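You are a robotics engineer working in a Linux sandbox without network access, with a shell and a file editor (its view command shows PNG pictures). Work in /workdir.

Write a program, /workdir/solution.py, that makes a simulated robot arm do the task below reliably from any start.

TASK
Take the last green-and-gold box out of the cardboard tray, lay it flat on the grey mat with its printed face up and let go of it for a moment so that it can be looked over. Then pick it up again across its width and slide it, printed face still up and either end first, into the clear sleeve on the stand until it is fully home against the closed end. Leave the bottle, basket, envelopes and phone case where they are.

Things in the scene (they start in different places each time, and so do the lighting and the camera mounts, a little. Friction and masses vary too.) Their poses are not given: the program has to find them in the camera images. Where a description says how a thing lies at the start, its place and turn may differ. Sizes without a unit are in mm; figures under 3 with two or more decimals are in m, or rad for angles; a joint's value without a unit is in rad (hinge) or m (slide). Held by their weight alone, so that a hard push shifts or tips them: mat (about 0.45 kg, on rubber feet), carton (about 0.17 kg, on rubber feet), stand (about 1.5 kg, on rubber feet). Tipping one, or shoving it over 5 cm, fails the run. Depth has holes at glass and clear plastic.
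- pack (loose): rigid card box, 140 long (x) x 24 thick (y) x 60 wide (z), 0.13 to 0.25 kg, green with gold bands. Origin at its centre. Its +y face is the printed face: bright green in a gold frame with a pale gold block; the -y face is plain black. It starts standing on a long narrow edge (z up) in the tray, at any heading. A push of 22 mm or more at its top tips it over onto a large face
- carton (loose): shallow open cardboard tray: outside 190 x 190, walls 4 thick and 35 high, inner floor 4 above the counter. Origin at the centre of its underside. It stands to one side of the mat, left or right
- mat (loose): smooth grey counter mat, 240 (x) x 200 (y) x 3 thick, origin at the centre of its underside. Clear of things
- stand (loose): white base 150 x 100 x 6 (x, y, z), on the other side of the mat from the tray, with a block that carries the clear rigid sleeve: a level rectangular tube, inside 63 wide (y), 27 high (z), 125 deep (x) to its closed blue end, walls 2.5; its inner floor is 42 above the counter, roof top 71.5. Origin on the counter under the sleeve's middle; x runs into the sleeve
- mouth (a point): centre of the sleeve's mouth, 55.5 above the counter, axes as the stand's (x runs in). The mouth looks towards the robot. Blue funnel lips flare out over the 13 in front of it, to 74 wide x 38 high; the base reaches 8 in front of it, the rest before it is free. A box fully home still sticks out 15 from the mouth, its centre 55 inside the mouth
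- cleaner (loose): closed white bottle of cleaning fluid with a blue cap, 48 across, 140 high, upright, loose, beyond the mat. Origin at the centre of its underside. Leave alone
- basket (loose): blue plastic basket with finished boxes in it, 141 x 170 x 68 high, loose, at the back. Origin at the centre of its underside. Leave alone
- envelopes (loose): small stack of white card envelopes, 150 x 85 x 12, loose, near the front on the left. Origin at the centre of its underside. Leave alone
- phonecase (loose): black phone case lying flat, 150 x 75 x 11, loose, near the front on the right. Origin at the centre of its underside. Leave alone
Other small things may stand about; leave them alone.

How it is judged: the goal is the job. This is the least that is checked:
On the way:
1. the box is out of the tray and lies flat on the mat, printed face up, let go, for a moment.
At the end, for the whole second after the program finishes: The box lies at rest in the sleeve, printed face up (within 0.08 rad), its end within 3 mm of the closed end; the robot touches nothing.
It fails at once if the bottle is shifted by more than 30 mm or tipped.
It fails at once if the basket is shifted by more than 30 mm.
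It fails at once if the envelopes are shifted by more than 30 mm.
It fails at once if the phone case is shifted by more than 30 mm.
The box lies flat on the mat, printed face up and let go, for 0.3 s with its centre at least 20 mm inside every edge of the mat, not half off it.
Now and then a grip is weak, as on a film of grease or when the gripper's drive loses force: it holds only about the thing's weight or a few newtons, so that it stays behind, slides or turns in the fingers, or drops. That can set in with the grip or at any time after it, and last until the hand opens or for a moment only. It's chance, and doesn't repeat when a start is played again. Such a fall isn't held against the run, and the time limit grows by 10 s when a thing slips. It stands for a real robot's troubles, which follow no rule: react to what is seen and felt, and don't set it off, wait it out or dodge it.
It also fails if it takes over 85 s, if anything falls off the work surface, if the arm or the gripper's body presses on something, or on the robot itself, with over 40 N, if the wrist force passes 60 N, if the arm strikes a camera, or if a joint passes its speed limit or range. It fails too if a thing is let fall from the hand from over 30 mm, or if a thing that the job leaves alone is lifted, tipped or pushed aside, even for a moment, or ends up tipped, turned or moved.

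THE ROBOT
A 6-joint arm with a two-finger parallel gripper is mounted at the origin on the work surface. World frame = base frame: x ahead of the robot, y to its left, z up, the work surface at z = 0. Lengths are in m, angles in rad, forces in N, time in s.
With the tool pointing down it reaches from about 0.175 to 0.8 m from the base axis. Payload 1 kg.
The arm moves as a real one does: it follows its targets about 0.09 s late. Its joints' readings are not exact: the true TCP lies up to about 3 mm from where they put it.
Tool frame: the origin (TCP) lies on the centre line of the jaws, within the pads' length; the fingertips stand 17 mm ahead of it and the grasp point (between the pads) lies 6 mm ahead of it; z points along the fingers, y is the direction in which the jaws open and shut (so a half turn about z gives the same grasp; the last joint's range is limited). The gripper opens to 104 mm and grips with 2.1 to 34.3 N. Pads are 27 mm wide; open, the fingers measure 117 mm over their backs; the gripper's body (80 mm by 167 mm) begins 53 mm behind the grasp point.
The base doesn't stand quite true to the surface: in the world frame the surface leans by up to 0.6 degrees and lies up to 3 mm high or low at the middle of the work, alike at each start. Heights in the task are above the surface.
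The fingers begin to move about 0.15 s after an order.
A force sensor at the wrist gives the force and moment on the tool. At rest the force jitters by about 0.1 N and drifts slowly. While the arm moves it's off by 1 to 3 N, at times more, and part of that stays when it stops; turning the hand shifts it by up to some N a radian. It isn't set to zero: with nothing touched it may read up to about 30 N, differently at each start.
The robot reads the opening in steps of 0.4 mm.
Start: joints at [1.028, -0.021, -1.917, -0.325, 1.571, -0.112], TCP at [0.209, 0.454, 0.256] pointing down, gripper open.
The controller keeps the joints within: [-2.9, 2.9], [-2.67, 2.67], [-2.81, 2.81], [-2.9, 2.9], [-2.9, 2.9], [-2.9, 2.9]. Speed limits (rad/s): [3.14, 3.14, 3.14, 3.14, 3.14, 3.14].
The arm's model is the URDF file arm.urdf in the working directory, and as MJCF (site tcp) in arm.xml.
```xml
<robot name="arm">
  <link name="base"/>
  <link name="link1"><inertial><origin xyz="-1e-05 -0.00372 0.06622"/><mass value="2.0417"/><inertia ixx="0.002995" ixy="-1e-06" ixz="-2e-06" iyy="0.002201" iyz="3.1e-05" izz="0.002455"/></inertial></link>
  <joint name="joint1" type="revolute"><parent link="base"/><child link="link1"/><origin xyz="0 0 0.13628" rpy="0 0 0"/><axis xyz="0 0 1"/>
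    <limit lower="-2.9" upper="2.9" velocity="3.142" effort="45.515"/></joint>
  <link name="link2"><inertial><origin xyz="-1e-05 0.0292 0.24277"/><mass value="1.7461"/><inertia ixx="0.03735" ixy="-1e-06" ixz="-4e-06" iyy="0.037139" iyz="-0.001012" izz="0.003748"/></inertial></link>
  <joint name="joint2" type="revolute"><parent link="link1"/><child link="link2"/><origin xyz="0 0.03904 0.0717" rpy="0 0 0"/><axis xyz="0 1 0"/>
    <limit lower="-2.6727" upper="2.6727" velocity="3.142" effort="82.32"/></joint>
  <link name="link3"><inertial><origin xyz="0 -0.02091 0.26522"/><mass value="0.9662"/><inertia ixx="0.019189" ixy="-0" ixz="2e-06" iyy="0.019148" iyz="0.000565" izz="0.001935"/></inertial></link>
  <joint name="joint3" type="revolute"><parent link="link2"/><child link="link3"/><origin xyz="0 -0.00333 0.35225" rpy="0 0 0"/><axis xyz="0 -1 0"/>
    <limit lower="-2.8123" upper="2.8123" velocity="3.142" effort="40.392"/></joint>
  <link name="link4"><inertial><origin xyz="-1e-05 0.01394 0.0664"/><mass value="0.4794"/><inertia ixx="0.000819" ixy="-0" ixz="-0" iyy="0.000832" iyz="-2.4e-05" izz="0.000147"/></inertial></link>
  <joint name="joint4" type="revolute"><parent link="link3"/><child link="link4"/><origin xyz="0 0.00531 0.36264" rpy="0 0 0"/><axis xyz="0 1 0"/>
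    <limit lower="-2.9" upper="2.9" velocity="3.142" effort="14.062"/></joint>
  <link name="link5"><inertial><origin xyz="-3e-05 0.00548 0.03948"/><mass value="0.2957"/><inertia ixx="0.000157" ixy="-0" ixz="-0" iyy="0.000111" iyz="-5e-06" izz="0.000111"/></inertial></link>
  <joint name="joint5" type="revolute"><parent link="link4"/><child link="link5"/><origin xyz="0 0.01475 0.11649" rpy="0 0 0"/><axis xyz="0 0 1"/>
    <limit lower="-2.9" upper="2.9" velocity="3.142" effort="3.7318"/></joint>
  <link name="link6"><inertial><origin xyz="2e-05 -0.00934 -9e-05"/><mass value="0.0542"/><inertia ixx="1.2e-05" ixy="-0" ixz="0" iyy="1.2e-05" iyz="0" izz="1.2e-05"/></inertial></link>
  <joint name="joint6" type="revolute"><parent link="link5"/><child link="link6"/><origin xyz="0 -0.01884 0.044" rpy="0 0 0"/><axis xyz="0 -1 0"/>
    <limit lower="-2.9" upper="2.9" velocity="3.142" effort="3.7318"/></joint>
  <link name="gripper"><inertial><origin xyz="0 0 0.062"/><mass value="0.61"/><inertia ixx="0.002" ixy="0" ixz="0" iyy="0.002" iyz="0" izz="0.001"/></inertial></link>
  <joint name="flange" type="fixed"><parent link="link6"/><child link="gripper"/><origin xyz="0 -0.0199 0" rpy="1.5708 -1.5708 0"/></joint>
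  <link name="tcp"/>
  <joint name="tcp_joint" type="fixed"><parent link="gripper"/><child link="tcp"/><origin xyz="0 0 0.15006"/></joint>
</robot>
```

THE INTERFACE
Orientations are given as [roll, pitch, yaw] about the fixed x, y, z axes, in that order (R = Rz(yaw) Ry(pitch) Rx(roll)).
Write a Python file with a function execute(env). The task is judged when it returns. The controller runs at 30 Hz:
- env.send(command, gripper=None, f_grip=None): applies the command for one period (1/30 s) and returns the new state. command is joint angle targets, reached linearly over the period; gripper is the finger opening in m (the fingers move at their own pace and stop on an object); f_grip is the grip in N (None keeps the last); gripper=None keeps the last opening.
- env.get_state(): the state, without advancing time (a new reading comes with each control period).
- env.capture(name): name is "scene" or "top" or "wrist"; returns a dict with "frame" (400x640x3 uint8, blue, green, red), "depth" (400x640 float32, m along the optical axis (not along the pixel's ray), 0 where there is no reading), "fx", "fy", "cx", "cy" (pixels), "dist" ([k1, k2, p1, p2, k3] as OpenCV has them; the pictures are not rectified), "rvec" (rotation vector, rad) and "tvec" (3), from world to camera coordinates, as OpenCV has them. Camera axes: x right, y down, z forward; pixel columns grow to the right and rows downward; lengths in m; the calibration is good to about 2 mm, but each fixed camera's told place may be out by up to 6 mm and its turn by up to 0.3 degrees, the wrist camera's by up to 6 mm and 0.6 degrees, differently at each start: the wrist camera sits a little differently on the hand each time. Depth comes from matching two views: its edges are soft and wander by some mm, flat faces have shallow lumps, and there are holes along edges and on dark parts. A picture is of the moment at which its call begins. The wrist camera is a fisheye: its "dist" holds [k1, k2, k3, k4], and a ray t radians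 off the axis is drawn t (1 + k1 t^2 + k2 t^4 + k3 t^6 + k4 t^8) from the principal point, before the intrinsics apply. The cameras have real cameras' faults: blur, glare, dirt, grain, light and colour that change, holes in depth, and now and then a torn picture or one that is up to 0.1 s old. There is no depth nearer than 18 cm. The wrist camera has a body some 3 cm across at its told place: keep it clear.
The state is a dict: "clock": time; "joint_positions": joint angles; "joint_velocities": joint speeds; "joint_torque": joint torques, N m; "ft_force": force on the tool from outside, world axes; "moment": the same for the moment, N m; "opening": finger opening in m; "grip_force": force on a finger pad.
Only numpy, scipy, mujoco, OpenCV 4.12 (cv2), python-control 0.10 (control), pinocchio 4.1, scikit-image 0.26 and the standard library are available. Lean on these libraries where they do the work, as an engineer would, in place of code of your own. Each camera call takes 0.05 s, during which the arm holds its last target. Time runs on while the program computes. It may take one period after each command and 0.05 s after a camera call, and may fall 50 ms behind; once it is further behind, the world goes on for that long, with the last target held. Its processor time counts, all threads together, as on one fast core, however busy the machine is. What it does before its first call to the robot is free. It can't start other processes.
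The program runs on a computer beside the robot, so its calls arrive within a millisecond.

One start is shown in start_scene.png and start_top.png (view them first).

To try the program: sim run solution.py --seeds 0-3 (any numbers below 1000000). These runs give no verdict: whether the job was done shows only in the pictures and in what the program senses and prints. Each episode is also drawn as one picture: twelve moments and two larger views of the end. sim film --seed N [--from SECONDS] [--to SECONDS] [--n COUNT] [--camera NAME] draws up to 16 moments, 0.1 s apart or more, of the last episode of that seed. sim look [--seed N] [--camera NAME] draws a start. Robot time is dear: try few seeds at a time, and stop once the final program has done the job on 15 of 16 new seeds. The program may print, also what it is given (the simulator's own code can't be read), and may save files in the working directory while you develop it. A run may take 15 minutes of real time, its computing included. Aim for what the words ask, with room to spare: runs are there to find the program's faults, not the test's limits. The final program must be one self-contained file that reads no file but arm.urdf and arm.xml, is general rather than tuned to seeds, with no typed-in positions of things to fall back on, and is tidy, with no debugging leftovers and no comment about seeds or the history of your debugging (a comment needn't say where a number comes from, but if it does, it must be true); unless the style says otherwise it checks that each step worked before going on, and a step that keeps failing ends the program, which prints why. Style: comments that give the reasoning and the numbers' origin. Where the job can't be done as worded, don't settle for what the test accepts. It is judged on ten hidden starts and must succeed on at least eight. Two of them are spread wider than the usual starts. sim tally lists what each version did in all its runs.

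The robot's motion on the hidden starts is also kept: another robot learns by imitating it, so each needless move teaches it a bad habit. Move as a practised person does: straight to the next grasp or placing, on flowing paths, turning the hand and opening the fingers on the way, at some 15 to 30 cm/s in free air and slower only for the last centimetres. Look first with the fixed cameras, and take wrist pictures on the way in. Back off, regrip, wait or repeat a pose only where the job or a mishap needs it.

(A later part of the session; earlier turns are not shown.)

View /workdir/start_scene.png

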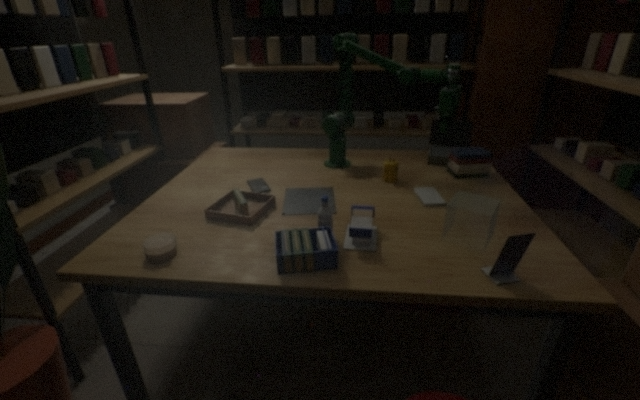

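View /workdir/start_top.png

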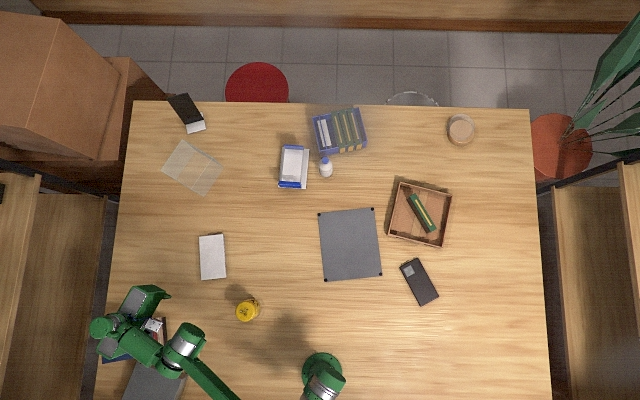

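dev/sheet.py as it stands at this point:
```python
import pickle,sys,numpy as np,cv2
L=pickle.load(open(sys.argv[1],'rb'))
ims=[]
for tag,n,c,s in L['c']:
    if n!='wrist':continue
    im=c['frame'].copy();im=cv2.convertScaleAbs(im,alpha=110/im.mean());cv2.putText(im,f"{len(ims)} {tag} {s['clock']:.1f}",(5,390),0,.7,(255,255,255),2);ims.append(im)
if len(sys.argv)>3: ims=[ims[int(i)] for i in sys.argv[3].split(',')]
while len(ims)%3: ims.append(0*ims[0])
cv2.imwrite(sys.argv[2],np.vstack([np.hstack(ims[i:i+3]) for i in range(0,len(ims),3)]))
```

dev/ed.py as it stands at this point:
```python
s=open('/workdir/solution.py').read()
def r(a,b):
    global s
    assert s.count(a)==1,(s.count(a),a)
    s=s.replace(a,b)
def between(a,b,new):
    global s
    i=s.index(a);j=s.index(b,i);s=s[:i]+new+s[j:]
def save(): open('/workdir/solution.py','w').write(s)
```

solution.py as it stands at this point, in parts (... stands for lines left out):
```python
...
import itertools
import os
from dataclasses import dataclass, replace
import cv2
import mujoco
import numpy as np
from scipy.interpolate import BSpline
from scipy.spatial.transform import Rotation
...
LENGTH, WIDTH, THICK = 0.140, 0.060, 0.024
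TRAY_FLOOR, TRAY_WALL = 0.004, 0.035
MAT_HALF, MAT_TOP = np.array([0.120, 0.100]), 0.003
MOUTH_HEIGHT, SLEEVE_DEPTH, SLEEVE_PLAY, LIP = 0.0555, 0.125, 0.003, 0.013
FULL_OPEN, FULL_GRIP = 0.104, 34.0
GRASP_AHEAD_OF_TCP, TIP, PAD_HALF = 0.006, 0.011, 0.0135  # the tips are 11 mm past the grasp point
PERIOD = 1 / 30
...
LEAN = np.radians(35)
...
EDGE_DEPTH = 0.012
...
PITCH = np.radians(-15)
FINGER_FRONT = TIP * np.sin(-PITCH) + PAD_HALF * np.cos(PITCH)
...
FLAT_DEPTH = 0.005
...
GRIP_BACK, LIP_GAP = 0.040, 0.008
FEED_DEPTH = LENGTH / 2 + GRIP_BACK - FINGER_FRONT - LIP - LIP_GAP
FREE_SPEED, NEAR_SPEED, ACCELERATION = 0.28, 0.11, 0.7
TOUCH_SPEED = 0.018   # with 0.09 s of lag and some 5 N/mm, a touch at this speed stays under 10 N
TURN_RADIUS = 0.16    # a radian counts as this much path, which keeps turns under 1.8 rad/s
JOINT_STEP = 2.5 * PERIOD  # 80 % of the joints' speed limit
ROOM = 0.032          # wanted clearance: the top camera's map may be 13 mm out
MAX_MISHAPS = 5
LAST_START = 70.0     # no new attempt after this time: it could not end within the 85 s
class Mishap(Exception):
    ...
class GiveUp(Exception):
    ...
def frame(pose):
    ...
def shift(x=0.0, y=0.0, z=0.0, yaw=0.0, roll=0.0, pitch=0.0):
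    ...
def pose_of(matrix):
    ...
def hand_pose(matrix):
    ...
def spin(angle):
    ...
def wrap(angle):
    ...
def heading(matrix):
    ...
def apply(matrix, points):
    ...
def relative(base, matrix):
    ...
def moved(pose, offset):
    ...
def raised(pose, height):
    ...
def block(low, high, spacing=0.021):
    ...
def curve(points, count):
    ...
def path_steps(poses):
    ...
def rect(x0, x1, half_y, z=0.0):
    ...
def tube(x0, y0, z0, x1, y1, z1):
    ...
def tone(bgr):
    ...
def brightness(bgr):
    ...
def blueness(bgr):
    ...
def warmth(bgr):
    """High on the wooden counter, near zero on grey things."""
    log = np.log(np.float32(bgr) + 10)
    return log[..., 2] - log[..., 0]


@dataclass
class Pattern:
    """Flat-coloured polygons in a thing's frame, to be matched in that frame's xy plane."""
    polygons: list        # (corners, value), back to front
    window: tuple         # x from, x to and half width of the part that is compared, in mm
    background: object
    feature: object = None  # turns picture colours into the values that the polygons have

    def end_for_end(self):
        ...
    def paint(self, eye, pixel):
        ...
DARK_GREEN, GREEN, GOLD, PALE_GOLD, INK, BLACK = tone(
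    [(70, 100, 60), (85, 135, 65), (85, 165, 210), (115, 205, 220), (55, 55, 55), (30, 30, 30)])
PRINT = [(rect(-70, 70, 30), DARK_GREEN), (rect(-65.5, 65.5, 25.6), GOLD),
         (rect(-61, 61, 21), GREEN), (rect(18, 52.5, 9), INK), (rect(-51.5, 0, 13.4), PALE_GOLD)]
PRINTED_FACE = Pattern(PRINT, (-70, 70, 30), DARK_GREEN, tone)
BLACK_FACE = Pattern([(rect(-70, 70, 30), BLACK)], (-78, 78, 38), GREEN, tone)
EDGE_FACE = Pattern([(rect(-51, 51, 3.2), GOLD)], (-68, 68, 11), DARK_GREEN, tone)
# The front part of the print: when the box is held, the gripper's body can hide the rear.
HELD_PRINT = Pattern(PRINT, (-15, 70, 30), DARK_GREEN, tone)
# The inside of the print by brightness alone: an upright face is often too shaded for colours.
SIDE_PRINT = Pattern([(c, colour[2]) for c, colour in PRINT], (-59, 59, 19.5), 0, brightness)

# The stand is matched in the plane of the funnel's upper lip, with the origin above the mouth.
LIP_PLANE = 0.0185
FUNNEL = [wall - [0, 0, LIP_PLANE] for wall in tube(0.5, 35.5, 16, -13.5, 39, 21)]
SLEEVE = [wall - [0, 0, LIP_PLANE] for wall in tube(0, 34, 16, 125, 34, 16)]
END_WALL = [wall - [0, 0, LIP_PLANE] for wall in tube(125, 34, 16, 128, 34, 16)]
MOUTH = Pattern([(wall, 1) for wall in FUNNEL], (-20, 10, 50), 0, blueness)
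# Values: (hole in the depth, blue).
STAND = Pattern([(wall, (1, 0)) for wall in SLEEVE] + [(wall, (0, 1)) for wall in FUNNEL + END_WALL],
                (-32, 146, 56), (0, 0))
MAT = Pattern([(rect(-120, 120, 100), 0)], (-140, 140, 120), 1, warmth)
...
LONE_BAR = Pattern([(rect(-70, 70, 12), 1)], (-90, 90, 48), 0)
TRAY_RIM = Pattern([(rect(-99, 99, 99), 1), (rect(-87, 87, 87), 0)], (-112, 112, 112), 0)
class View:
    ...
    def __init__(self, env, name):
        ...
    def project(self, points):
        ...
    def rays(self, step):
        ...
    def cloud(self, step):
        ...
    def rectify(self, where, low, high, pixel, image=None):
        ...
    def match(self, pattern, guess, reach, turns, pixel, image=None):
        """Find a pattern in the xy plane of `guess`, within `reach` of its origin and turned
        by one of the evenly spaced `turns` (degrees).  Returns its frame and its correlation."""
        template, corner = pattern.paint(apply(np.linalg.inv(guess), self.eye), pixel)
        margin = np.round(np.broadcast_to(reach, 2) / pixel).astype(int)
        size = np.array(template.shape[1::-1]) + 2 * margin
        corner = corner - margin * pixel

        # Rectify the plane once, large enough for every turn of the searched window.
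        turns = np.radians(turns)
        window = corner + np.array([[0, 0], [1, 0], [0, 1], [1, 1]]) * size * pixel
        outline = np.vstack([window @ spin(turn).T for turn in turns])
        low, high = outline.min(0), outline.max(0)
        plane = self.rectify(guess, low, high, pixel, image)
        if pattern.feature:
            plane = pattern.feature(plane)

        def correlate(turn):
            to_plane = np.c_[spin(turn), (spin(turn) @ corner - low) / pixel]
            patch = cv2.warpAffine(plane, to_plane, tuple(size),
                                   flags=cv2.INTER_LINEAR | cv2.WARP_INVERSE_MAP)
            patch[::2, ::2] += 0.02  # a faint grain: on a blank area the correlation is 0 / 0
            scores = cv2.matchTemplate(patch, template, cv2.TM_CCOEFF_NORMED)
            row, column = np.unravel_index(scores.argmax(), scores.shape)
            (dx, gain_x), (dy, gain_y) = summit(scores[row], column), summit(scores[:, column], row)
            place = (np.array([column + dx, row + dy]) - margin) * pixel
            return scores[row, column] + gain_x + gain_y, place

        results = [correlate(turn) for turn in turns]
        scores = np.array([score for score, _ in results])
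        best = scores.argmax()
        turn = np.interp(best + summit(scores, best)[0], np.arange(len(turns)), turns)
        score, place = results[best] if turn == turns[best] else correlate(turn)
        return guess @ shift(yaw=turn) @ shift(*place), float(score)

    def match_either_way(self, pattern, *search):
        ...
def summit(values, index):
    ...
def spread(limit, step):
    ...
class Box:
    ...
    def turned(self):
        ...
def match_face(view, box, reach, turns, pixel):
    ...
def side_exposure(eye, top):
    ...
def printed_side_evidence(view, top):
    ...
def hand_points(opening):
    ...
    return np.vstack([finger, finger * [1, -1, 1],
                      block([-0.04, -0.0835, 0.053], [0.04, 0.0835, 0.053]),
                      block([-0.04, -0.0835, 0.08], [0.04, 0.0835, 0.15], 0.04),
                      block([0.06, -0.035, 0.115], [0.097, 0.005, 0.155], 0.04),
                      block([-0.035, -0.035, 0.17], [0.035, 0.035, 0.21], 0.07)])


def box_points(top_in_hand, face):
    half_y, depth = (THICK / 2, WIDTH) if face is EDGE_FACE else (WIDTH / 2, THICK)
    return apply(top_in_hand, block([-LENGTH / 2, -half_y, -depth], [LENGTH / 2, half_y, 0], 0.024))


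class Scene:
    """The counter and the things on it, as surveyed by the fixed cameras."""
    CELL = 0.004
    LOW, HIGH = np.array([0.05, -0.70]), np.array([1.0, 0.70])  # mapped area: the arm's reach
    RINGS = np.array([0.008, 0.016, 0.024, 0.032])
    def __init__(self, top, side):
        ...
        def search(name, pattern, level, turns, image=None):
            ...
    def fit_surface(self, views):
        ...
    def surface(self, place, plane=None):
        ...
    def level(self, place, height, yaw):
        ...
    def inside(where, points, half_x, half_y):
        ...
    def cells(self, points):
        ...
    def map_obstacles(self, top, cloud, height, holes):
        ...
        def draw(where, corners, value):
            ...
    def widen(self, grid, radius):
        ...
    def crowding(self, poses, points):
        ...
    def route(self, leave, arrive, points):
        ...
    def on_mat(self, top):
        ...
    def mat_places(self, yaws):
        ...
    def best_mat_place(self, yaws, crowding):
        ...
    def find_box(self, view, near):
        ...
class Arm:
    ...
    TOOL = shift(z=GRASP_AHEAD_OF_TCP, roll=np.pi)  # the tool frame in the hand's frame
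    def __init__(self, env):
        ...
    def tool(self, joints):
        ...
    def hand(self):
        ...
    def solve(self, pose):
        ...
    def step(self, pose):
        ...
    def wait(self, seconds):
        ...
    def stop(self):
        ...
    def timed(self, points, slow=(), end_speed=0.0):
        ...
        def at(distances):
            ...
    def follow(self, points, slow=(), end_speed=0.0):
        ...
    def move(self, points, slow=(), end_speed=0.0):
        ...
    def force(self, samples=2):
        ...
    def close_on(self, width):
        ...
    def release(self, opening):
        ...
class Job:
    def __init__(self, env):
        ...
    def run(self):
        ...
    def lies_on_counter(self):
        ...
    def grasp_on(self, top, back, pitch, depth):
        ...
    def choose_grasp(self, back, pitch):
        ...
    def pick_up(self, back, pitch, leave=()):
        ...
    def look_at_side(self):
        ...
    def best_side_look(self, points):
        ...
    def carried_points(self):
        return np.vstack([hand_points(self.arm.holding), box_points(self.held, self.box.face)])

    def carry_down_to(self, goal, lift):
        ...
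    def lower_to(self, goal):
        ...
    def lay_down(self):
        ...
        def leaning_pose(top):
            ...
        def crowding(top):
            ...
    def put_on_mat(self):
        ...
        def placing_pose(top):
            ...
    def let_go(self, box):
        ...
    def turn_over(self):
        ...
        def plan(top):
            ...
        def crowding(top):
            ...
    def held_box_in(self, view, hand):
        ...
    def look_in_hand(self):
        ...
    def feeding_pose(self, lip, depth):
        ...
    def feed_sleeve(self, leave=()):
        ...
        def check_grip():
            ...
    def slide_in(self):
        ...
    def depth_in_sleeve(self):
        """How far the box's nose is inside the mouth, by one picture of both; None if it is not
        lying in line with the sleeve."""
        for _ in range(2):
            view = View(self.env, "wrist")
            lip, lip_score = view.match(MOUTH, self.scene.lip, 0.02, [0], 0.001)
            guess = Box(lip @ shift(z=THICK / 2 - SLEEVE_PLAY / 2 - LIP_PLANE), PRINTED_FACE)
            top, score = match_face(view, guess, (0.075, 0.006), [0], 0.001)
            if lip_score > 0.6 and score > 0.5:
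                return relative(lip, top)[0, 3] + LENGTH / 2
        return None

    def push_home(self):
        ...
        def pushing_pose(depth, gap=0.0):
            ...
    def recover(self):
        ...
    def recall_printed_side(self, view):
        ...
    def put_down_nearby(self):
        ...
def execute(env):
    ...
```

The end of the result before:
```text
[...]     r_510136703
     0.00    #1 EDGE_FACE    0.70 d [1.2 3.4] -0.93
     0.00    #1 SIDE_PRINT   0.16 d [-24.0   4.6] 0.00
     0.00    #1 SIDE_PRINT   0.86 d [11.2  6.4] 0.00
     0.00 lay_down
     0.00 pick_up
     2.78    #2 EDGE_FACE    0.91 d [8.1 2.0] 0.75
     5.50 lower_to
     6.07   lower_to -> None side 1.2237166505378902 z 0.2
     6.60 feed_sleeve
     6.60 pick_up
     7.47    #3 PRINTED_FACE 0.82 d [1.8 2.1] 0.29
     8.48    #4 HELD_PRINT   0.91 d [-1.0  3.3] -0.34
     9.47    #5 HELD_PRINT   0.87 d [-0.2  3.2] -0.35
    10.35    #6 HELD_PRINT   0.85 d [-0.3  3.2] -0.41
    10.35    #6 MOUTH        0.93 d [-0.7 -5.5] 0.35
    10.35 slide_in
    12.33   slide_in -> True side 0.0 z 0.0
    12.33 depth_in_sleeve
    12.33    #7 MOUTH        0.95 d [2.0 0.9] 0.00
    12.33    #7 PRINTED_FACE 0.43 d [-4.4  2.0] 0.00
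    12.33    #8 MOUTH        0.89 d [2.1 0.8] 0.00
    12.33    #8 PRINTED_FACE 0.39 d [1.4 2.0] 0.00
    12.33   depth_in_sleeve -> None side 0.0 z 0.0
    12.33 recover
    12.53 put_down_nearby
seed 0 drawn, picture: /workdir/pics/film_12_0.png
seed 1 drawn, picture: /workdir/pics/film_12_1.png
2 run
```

```bash
cd /workdir; wc solution.py; grep -n "^def \|^class " solution.py | awk -F: '{print $2}' | sort | uniq -d; python dev/sheet.py dev/data/r_514917598.pkl pics/a.png 0,1,2,4,5,6;python dev/sheet.py dev/data/r_510136703.pkl pics/b.png 1,4,5; python -c "
import cv2,numpy as np;cv2.imwrite('pics/a.png',np.vstack([cv2.imread('pics/a.png'),cv2.imread('pics/b.png')]))"
```

View /workdir/pics/a.png

View /workdir/pics/film_12_0.png

```text
 1231  7405 60516 solution.py
```

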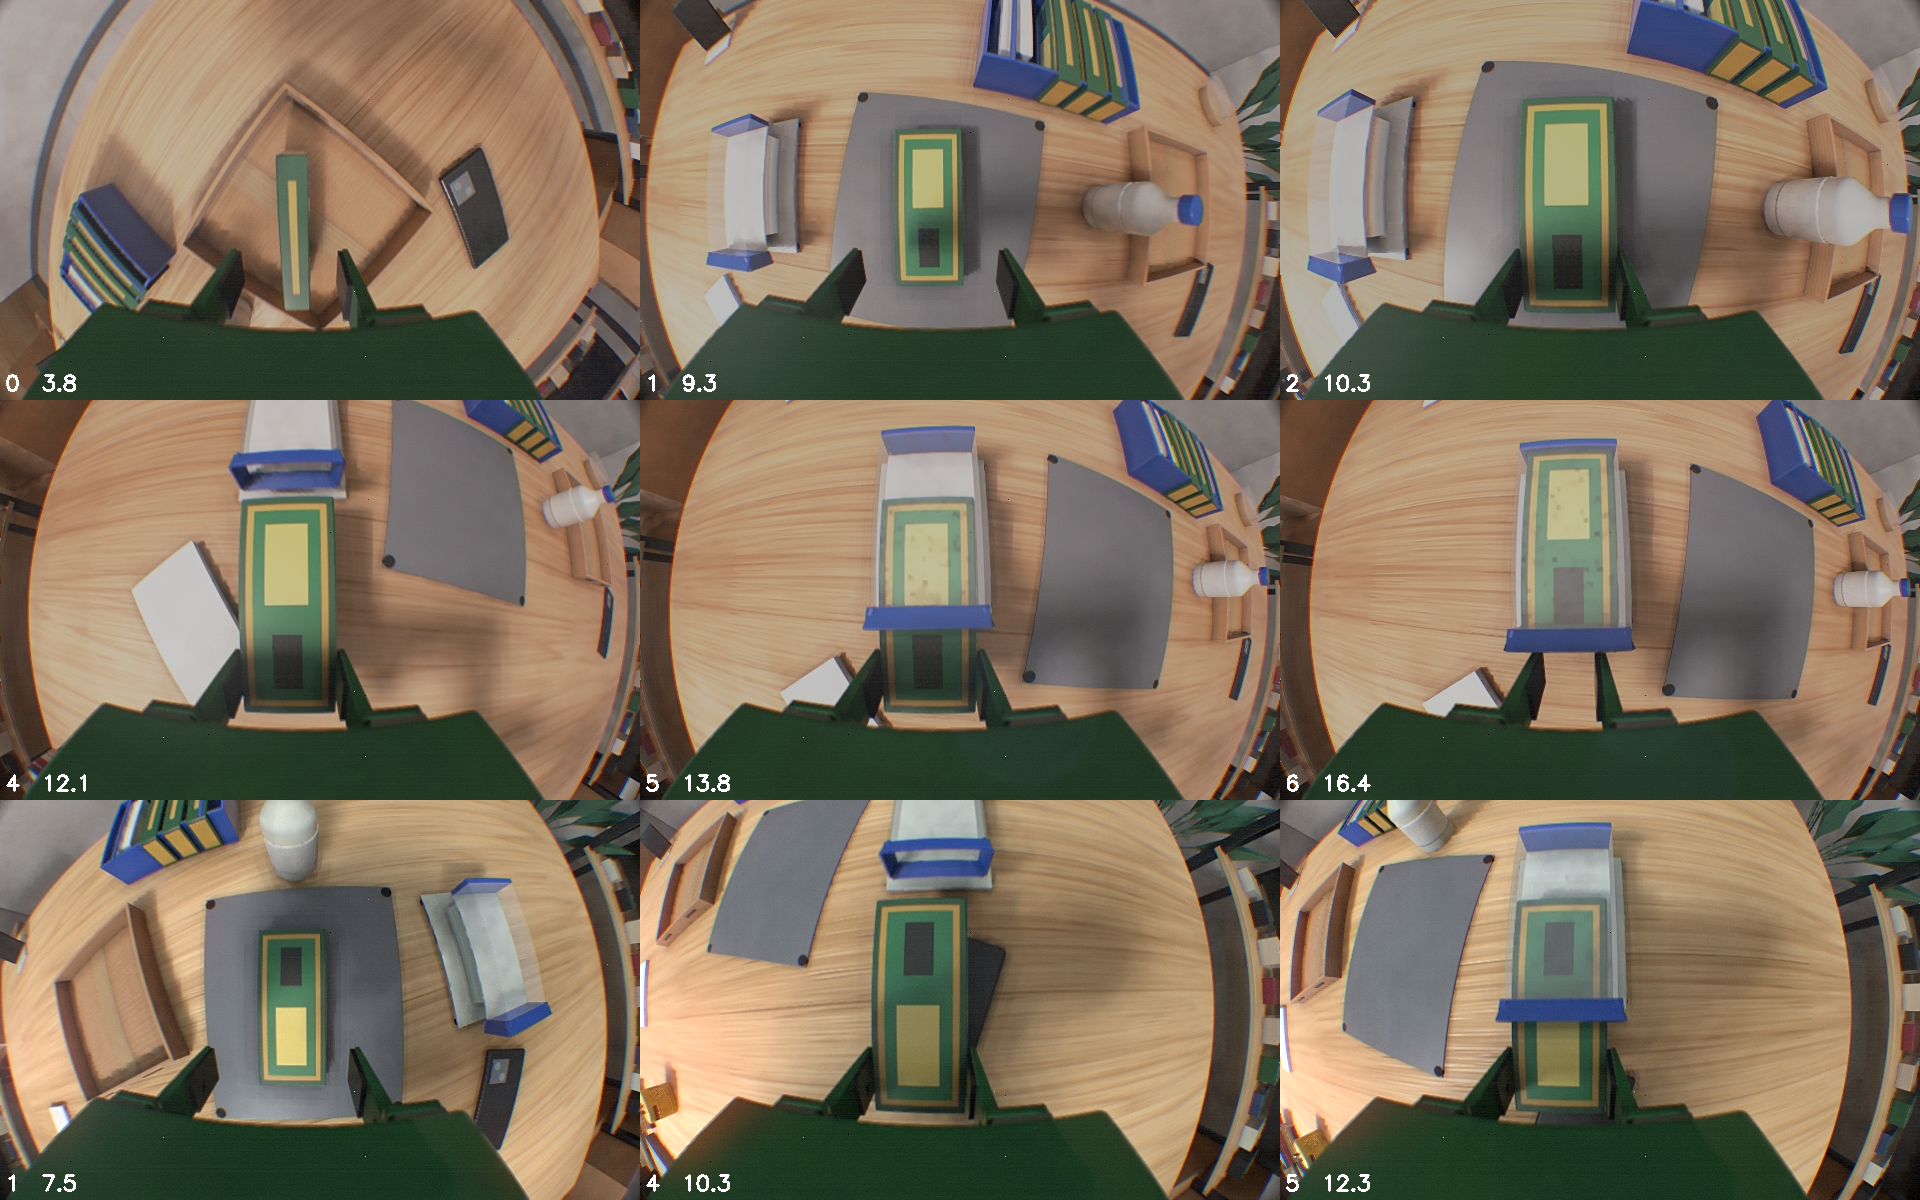

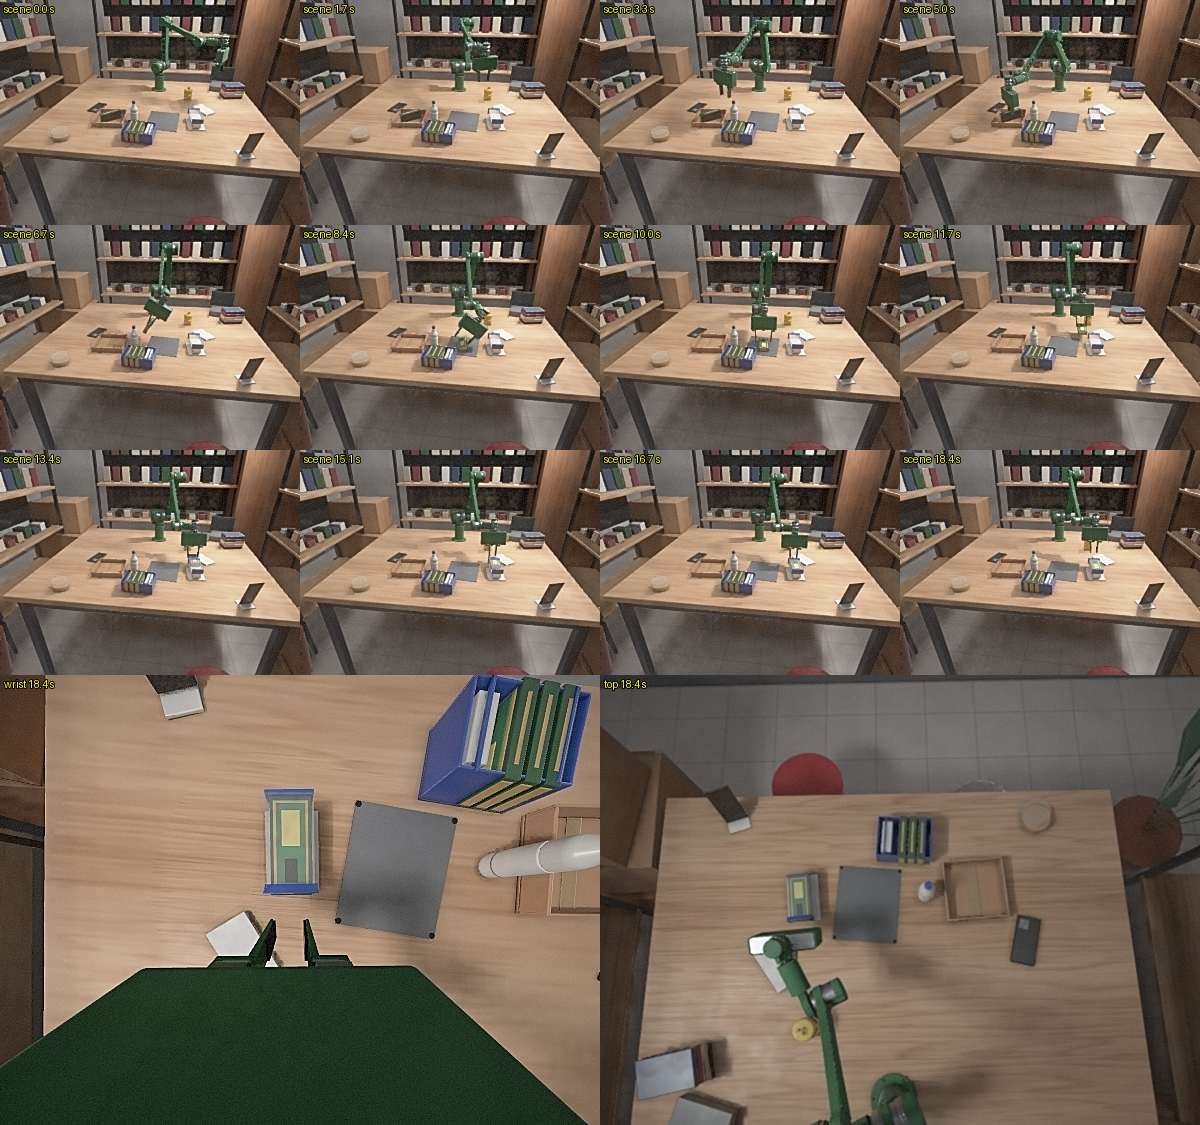

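```bash
cd /workdir; python - <<'E'
import sys;sys.path.insert(0,'dev');from ed import *
r('''that the polygons have
''','''that the polygons have
    banded: bool = False    # ignore whatever covers the pattern's whole width evenly
''')
r('''SIDE_PRINT = Pattern([(c, colour[2]) for c, colour in PRINT], (-59, 59, 19.5), 0, brightness)
''','''SIDE_PRINT = Pattern([(c, colour[2]) for c, colour in PRINT], (-59, 59, 19.5), 0, brightness)
# In the sleeve, the funnel's lip and the hazy roof lie across the print.
SLEEVED_PRINT = Pattern(PRINT, (-60, 60, 17), GREEN, tone, banded=True)
''')
r('''        margin = np.round(''','''        if pattern.banded:
            template -= template.mean(0)
        margin = np.round(''')
r('''            patch[::2, ::2] +=''','''            if pattern.banded:
                patch -= patch.mean(0)
            patch[::2, ::2] +=''')
r('''            guess = Box(lip @ shift(z=THICK / 2 - SLEEVE_PLAY / 2 - LIP_PLANE), PRINTED_FACE)
            top, score = match_face(view, guess, (0.075, 0.006), [0], 0.001)
''','''            half_in = lip @ shift(z=THICK / 2 - SLEEVE_PLAY / 2 - LIP_PLANE)
            top, score = view.match_either_way(SLEEVED_PRINT, half_in, (0.065, 0.003), [0], 0.001)
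''')
r("box_points(self.held, self.box.face)","box_points(self.held, self.arm.holding)")
r('''def box_points(top_in_hand, face):
    half_y, depth = (THICK / 2, WIDTH) if face is EDGE_FACE else (WIDTH / 2, THICK)
''','''def box_points(top_in_hand, gripped_width):
    half_y, depth = gripped_width / 2, WIDTH + THICK - gripped_width
''')
save()
E
cat > dev/off4.py <<'E'
import pickle,glob,sys,numpy as np,cv2
sys.path.insert(0,'.');import solution as S
class E:
    def __init__(s,d):s.d=d
    def capture(s,n):return s.d[n]
for f in sys.argv[1:]:
    C=pickle.load(open(f,'rb'))['c'];V=[S.View(E({n:c}),n) for t,n,c,s in C];sc=S.Scene(*V[:2]);print(f)
    for i,view in enumerate(V):
        if not view.fisheye: continue
        lip,ls=view.match(S.MOUTH,sc.lip,.02,[0],.001)
        h=lip@S.shift(z=.012-.0015-S.LIP_PLANE);top,s=view.match_either_way(S.SLEEVED_PRINT,h,(.065,.003),[0],.001)
        if ls>.6:print(i,f'{ls:.2f} {s:.2f}',(S.relative(lip,top)[:2,3]+[.07,0]).round(4))
E
python dev/off4.py dev/data/r_* dev/data/g_*
cat > dev/plot.py <<'E'
import pickle,sys,numpy as np,cv2
sys.path.insert(0,'.');import solution as S
class E:
    def get_state(s):return {'joint_positions':np.array([1.03,-.02,-1.9,-.32,1.57,-.11]),'ft_force':np.zeros(3)}
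A=S.Arm(E());out=[]
for f in sys.argv[1:]:
    L=pickle.load(open(f'dev/data/{f}.pkl','rb'));st=[x[3] for x in L['s']];t=np.array([s['clock'] for s in st])
    P=np.array([(A.tool(s['joint_positions'])@np.linalg.inv(A.TOOL))[:3,3] for s in st]);v=np.r_[0,np.linalg.norm(np.diff(P,axis=0),axis=1)/np.diff(t)]
    F=np.array([s['ft_force'] for s in st]);F-=F[0];o=np.array([s['opening'] for s in st]);g=np.array([s['grip_force'] for s in st])
    im=np.full((520,1900,3),255,'u1');X=t/t[-1]*1500
    def pl(y,y0,k,c):cv2.polylines(im,[np.c_[X,y0-k*y].astype('i4')],False,c,1,cv2.LINE_AA);cv2.line(im,(0,y0),(1500,y0),(200,200,200))
    for k in range(int(t[-1])+1):x=int(k/t[-1]*1500);cv2.line(im,(x,0),(x,520),(235,235,235));cv2.putText(im,str(k),(x,515),0,.4,0)
    pl(v,160,500,(0,0,0));pl(P[:,2],160,500,(255,0,0));pl(o,270,1000,(0,130,0));pl(g,270,2.5,(200,0,200))
    for k,c in enumerate([(0,0,255),(0,160,0),(255,0,0)]):pl(F[:,k],400,10,c)
    for _,n,c,s in L['c']:x=int(s['clock']/t[-1]*1500);cv2.line(im,(x,0),(x,15),(0,0,255),2)
    cv2.polylines(im,[np.c_[1700-P[:,1]*400,400-P[:,0]*400].astype('i4')],False,(0,0,0));cv2.putText(im,f,(1520,20),0,.6,0)
    out.append(im)
cv2.imwrite('pics/p.png',np.vstack(out))
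E
python dev/plot.py r_514917598 r_510136703
```

View /workdir/pics/p.png

```text
dev/data/r_510136703.pkl
2 0.76 0.08 [ 0.0536 -0.0002]
3 0.77 0.17 [ 0.0372 -0.003 ]
4 0.76 0.22 [ 0.1334 -0.003 ]
5 0.89 0.17 [ 0.014 -0.003]
6 0.93 0.10 [ 0.0201 -0.0023]
7 0.95 0.81 [0.0655 0.0021]
8 0.90 0.78 [0.071  0.0022]
dev/data/r_514917598.pkl
3 0.77 0.15 [0.0784 0.003 ]
4 0.74 0.23 [0.1179 0.003 ]
5 0.76 0.13 [0.0542 0.0009]
6 0.91 0.70 [ 0.017  -0.0011]
7 0.94 0.91 [0.0703 0.0011]
8 0.89 0.90 [0.1238 0.0007]
dev/data/g_5845.pkl
3 0.73 0.03 [ 0.0591 -0.003 ]
4 0.73 0.14 [ 0.0746 -0.003 ]
5 0.70 0.16 [ 0.1124 -0.003 ]
6 0.71 0.15 [ 0.1138 -0.003 ]
7 0.78 0.09 [0.0386 0.003 ]
8 0.78 0.08 [ 0.078  -0.0009]
9 0.73 0.07 [ 0.1063 -0.0022]
10 0.78 0.10 [ 0.0756 -0.003 ]
13 0.81 0.12 [ 0.0413 -0.003 ]
14 0.80 0.16 [ 0.0382 -0.003 ]
15 0.81 0.17 [ 0.0371 -0.003 ]
16 0.79 0.20 [ 0.0505 -0.003 ]
17 0.77 0.23 [ 0.135 -0.003]
18 0.78 0.20 [0.0483 0.0014]
19 0.92 0.07 [0.135 0.003]
20 0.91 0.09 [0.005  0.0003]
21 0.93 0.10 [ 0.0114 -0.0002]
22 0.94 0.10 [0.0484 0.0019]
25 0.95 0.29 [0.0484 0.0022]
26 0.97 0.28 [0.0536 0.003 ]
27 0.82 0.16 [0.0726 0.003 ]
28 0.97 0.33 [0.0595 0.003 ]
dev/data/g_6259.pkl
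2 0.83 0.07 [ 0.1056 -0.0004]
3 0.71 0.06 [ 0.135 -0.001]
13 0.68 0.24 [0.11   0.0009]
14 0.63 0.16 [0.0539 0.003 ]
15 0.62 0.13 [0.0544 0.003 ]
16 0.61 0.17 [0.0547 0.003 ]
18 0.61 0.23 [0.0617 0.003 ]
19 0.77 0.07 [ 0.0772 -0.003 ]
20 0.83 0.35 [ 0.005  -0.0004]
21 0.84 0.51 [0.0102 0.0014]
22 0.78 0.60 [ 0.047  -0.0001]
25 0.67 0.71 [0.005  0.0012]
26 0.75 0.74 [0.0339 0.002 ]
27 0.84 0.75 [0.0713 0.002 ]
28 0.69 0.79 [0.07   0.0021]
29 0.86 0.86 [0.1233 0.0015]
30 0.92 0.88 [0.1241 0.001 ]
```

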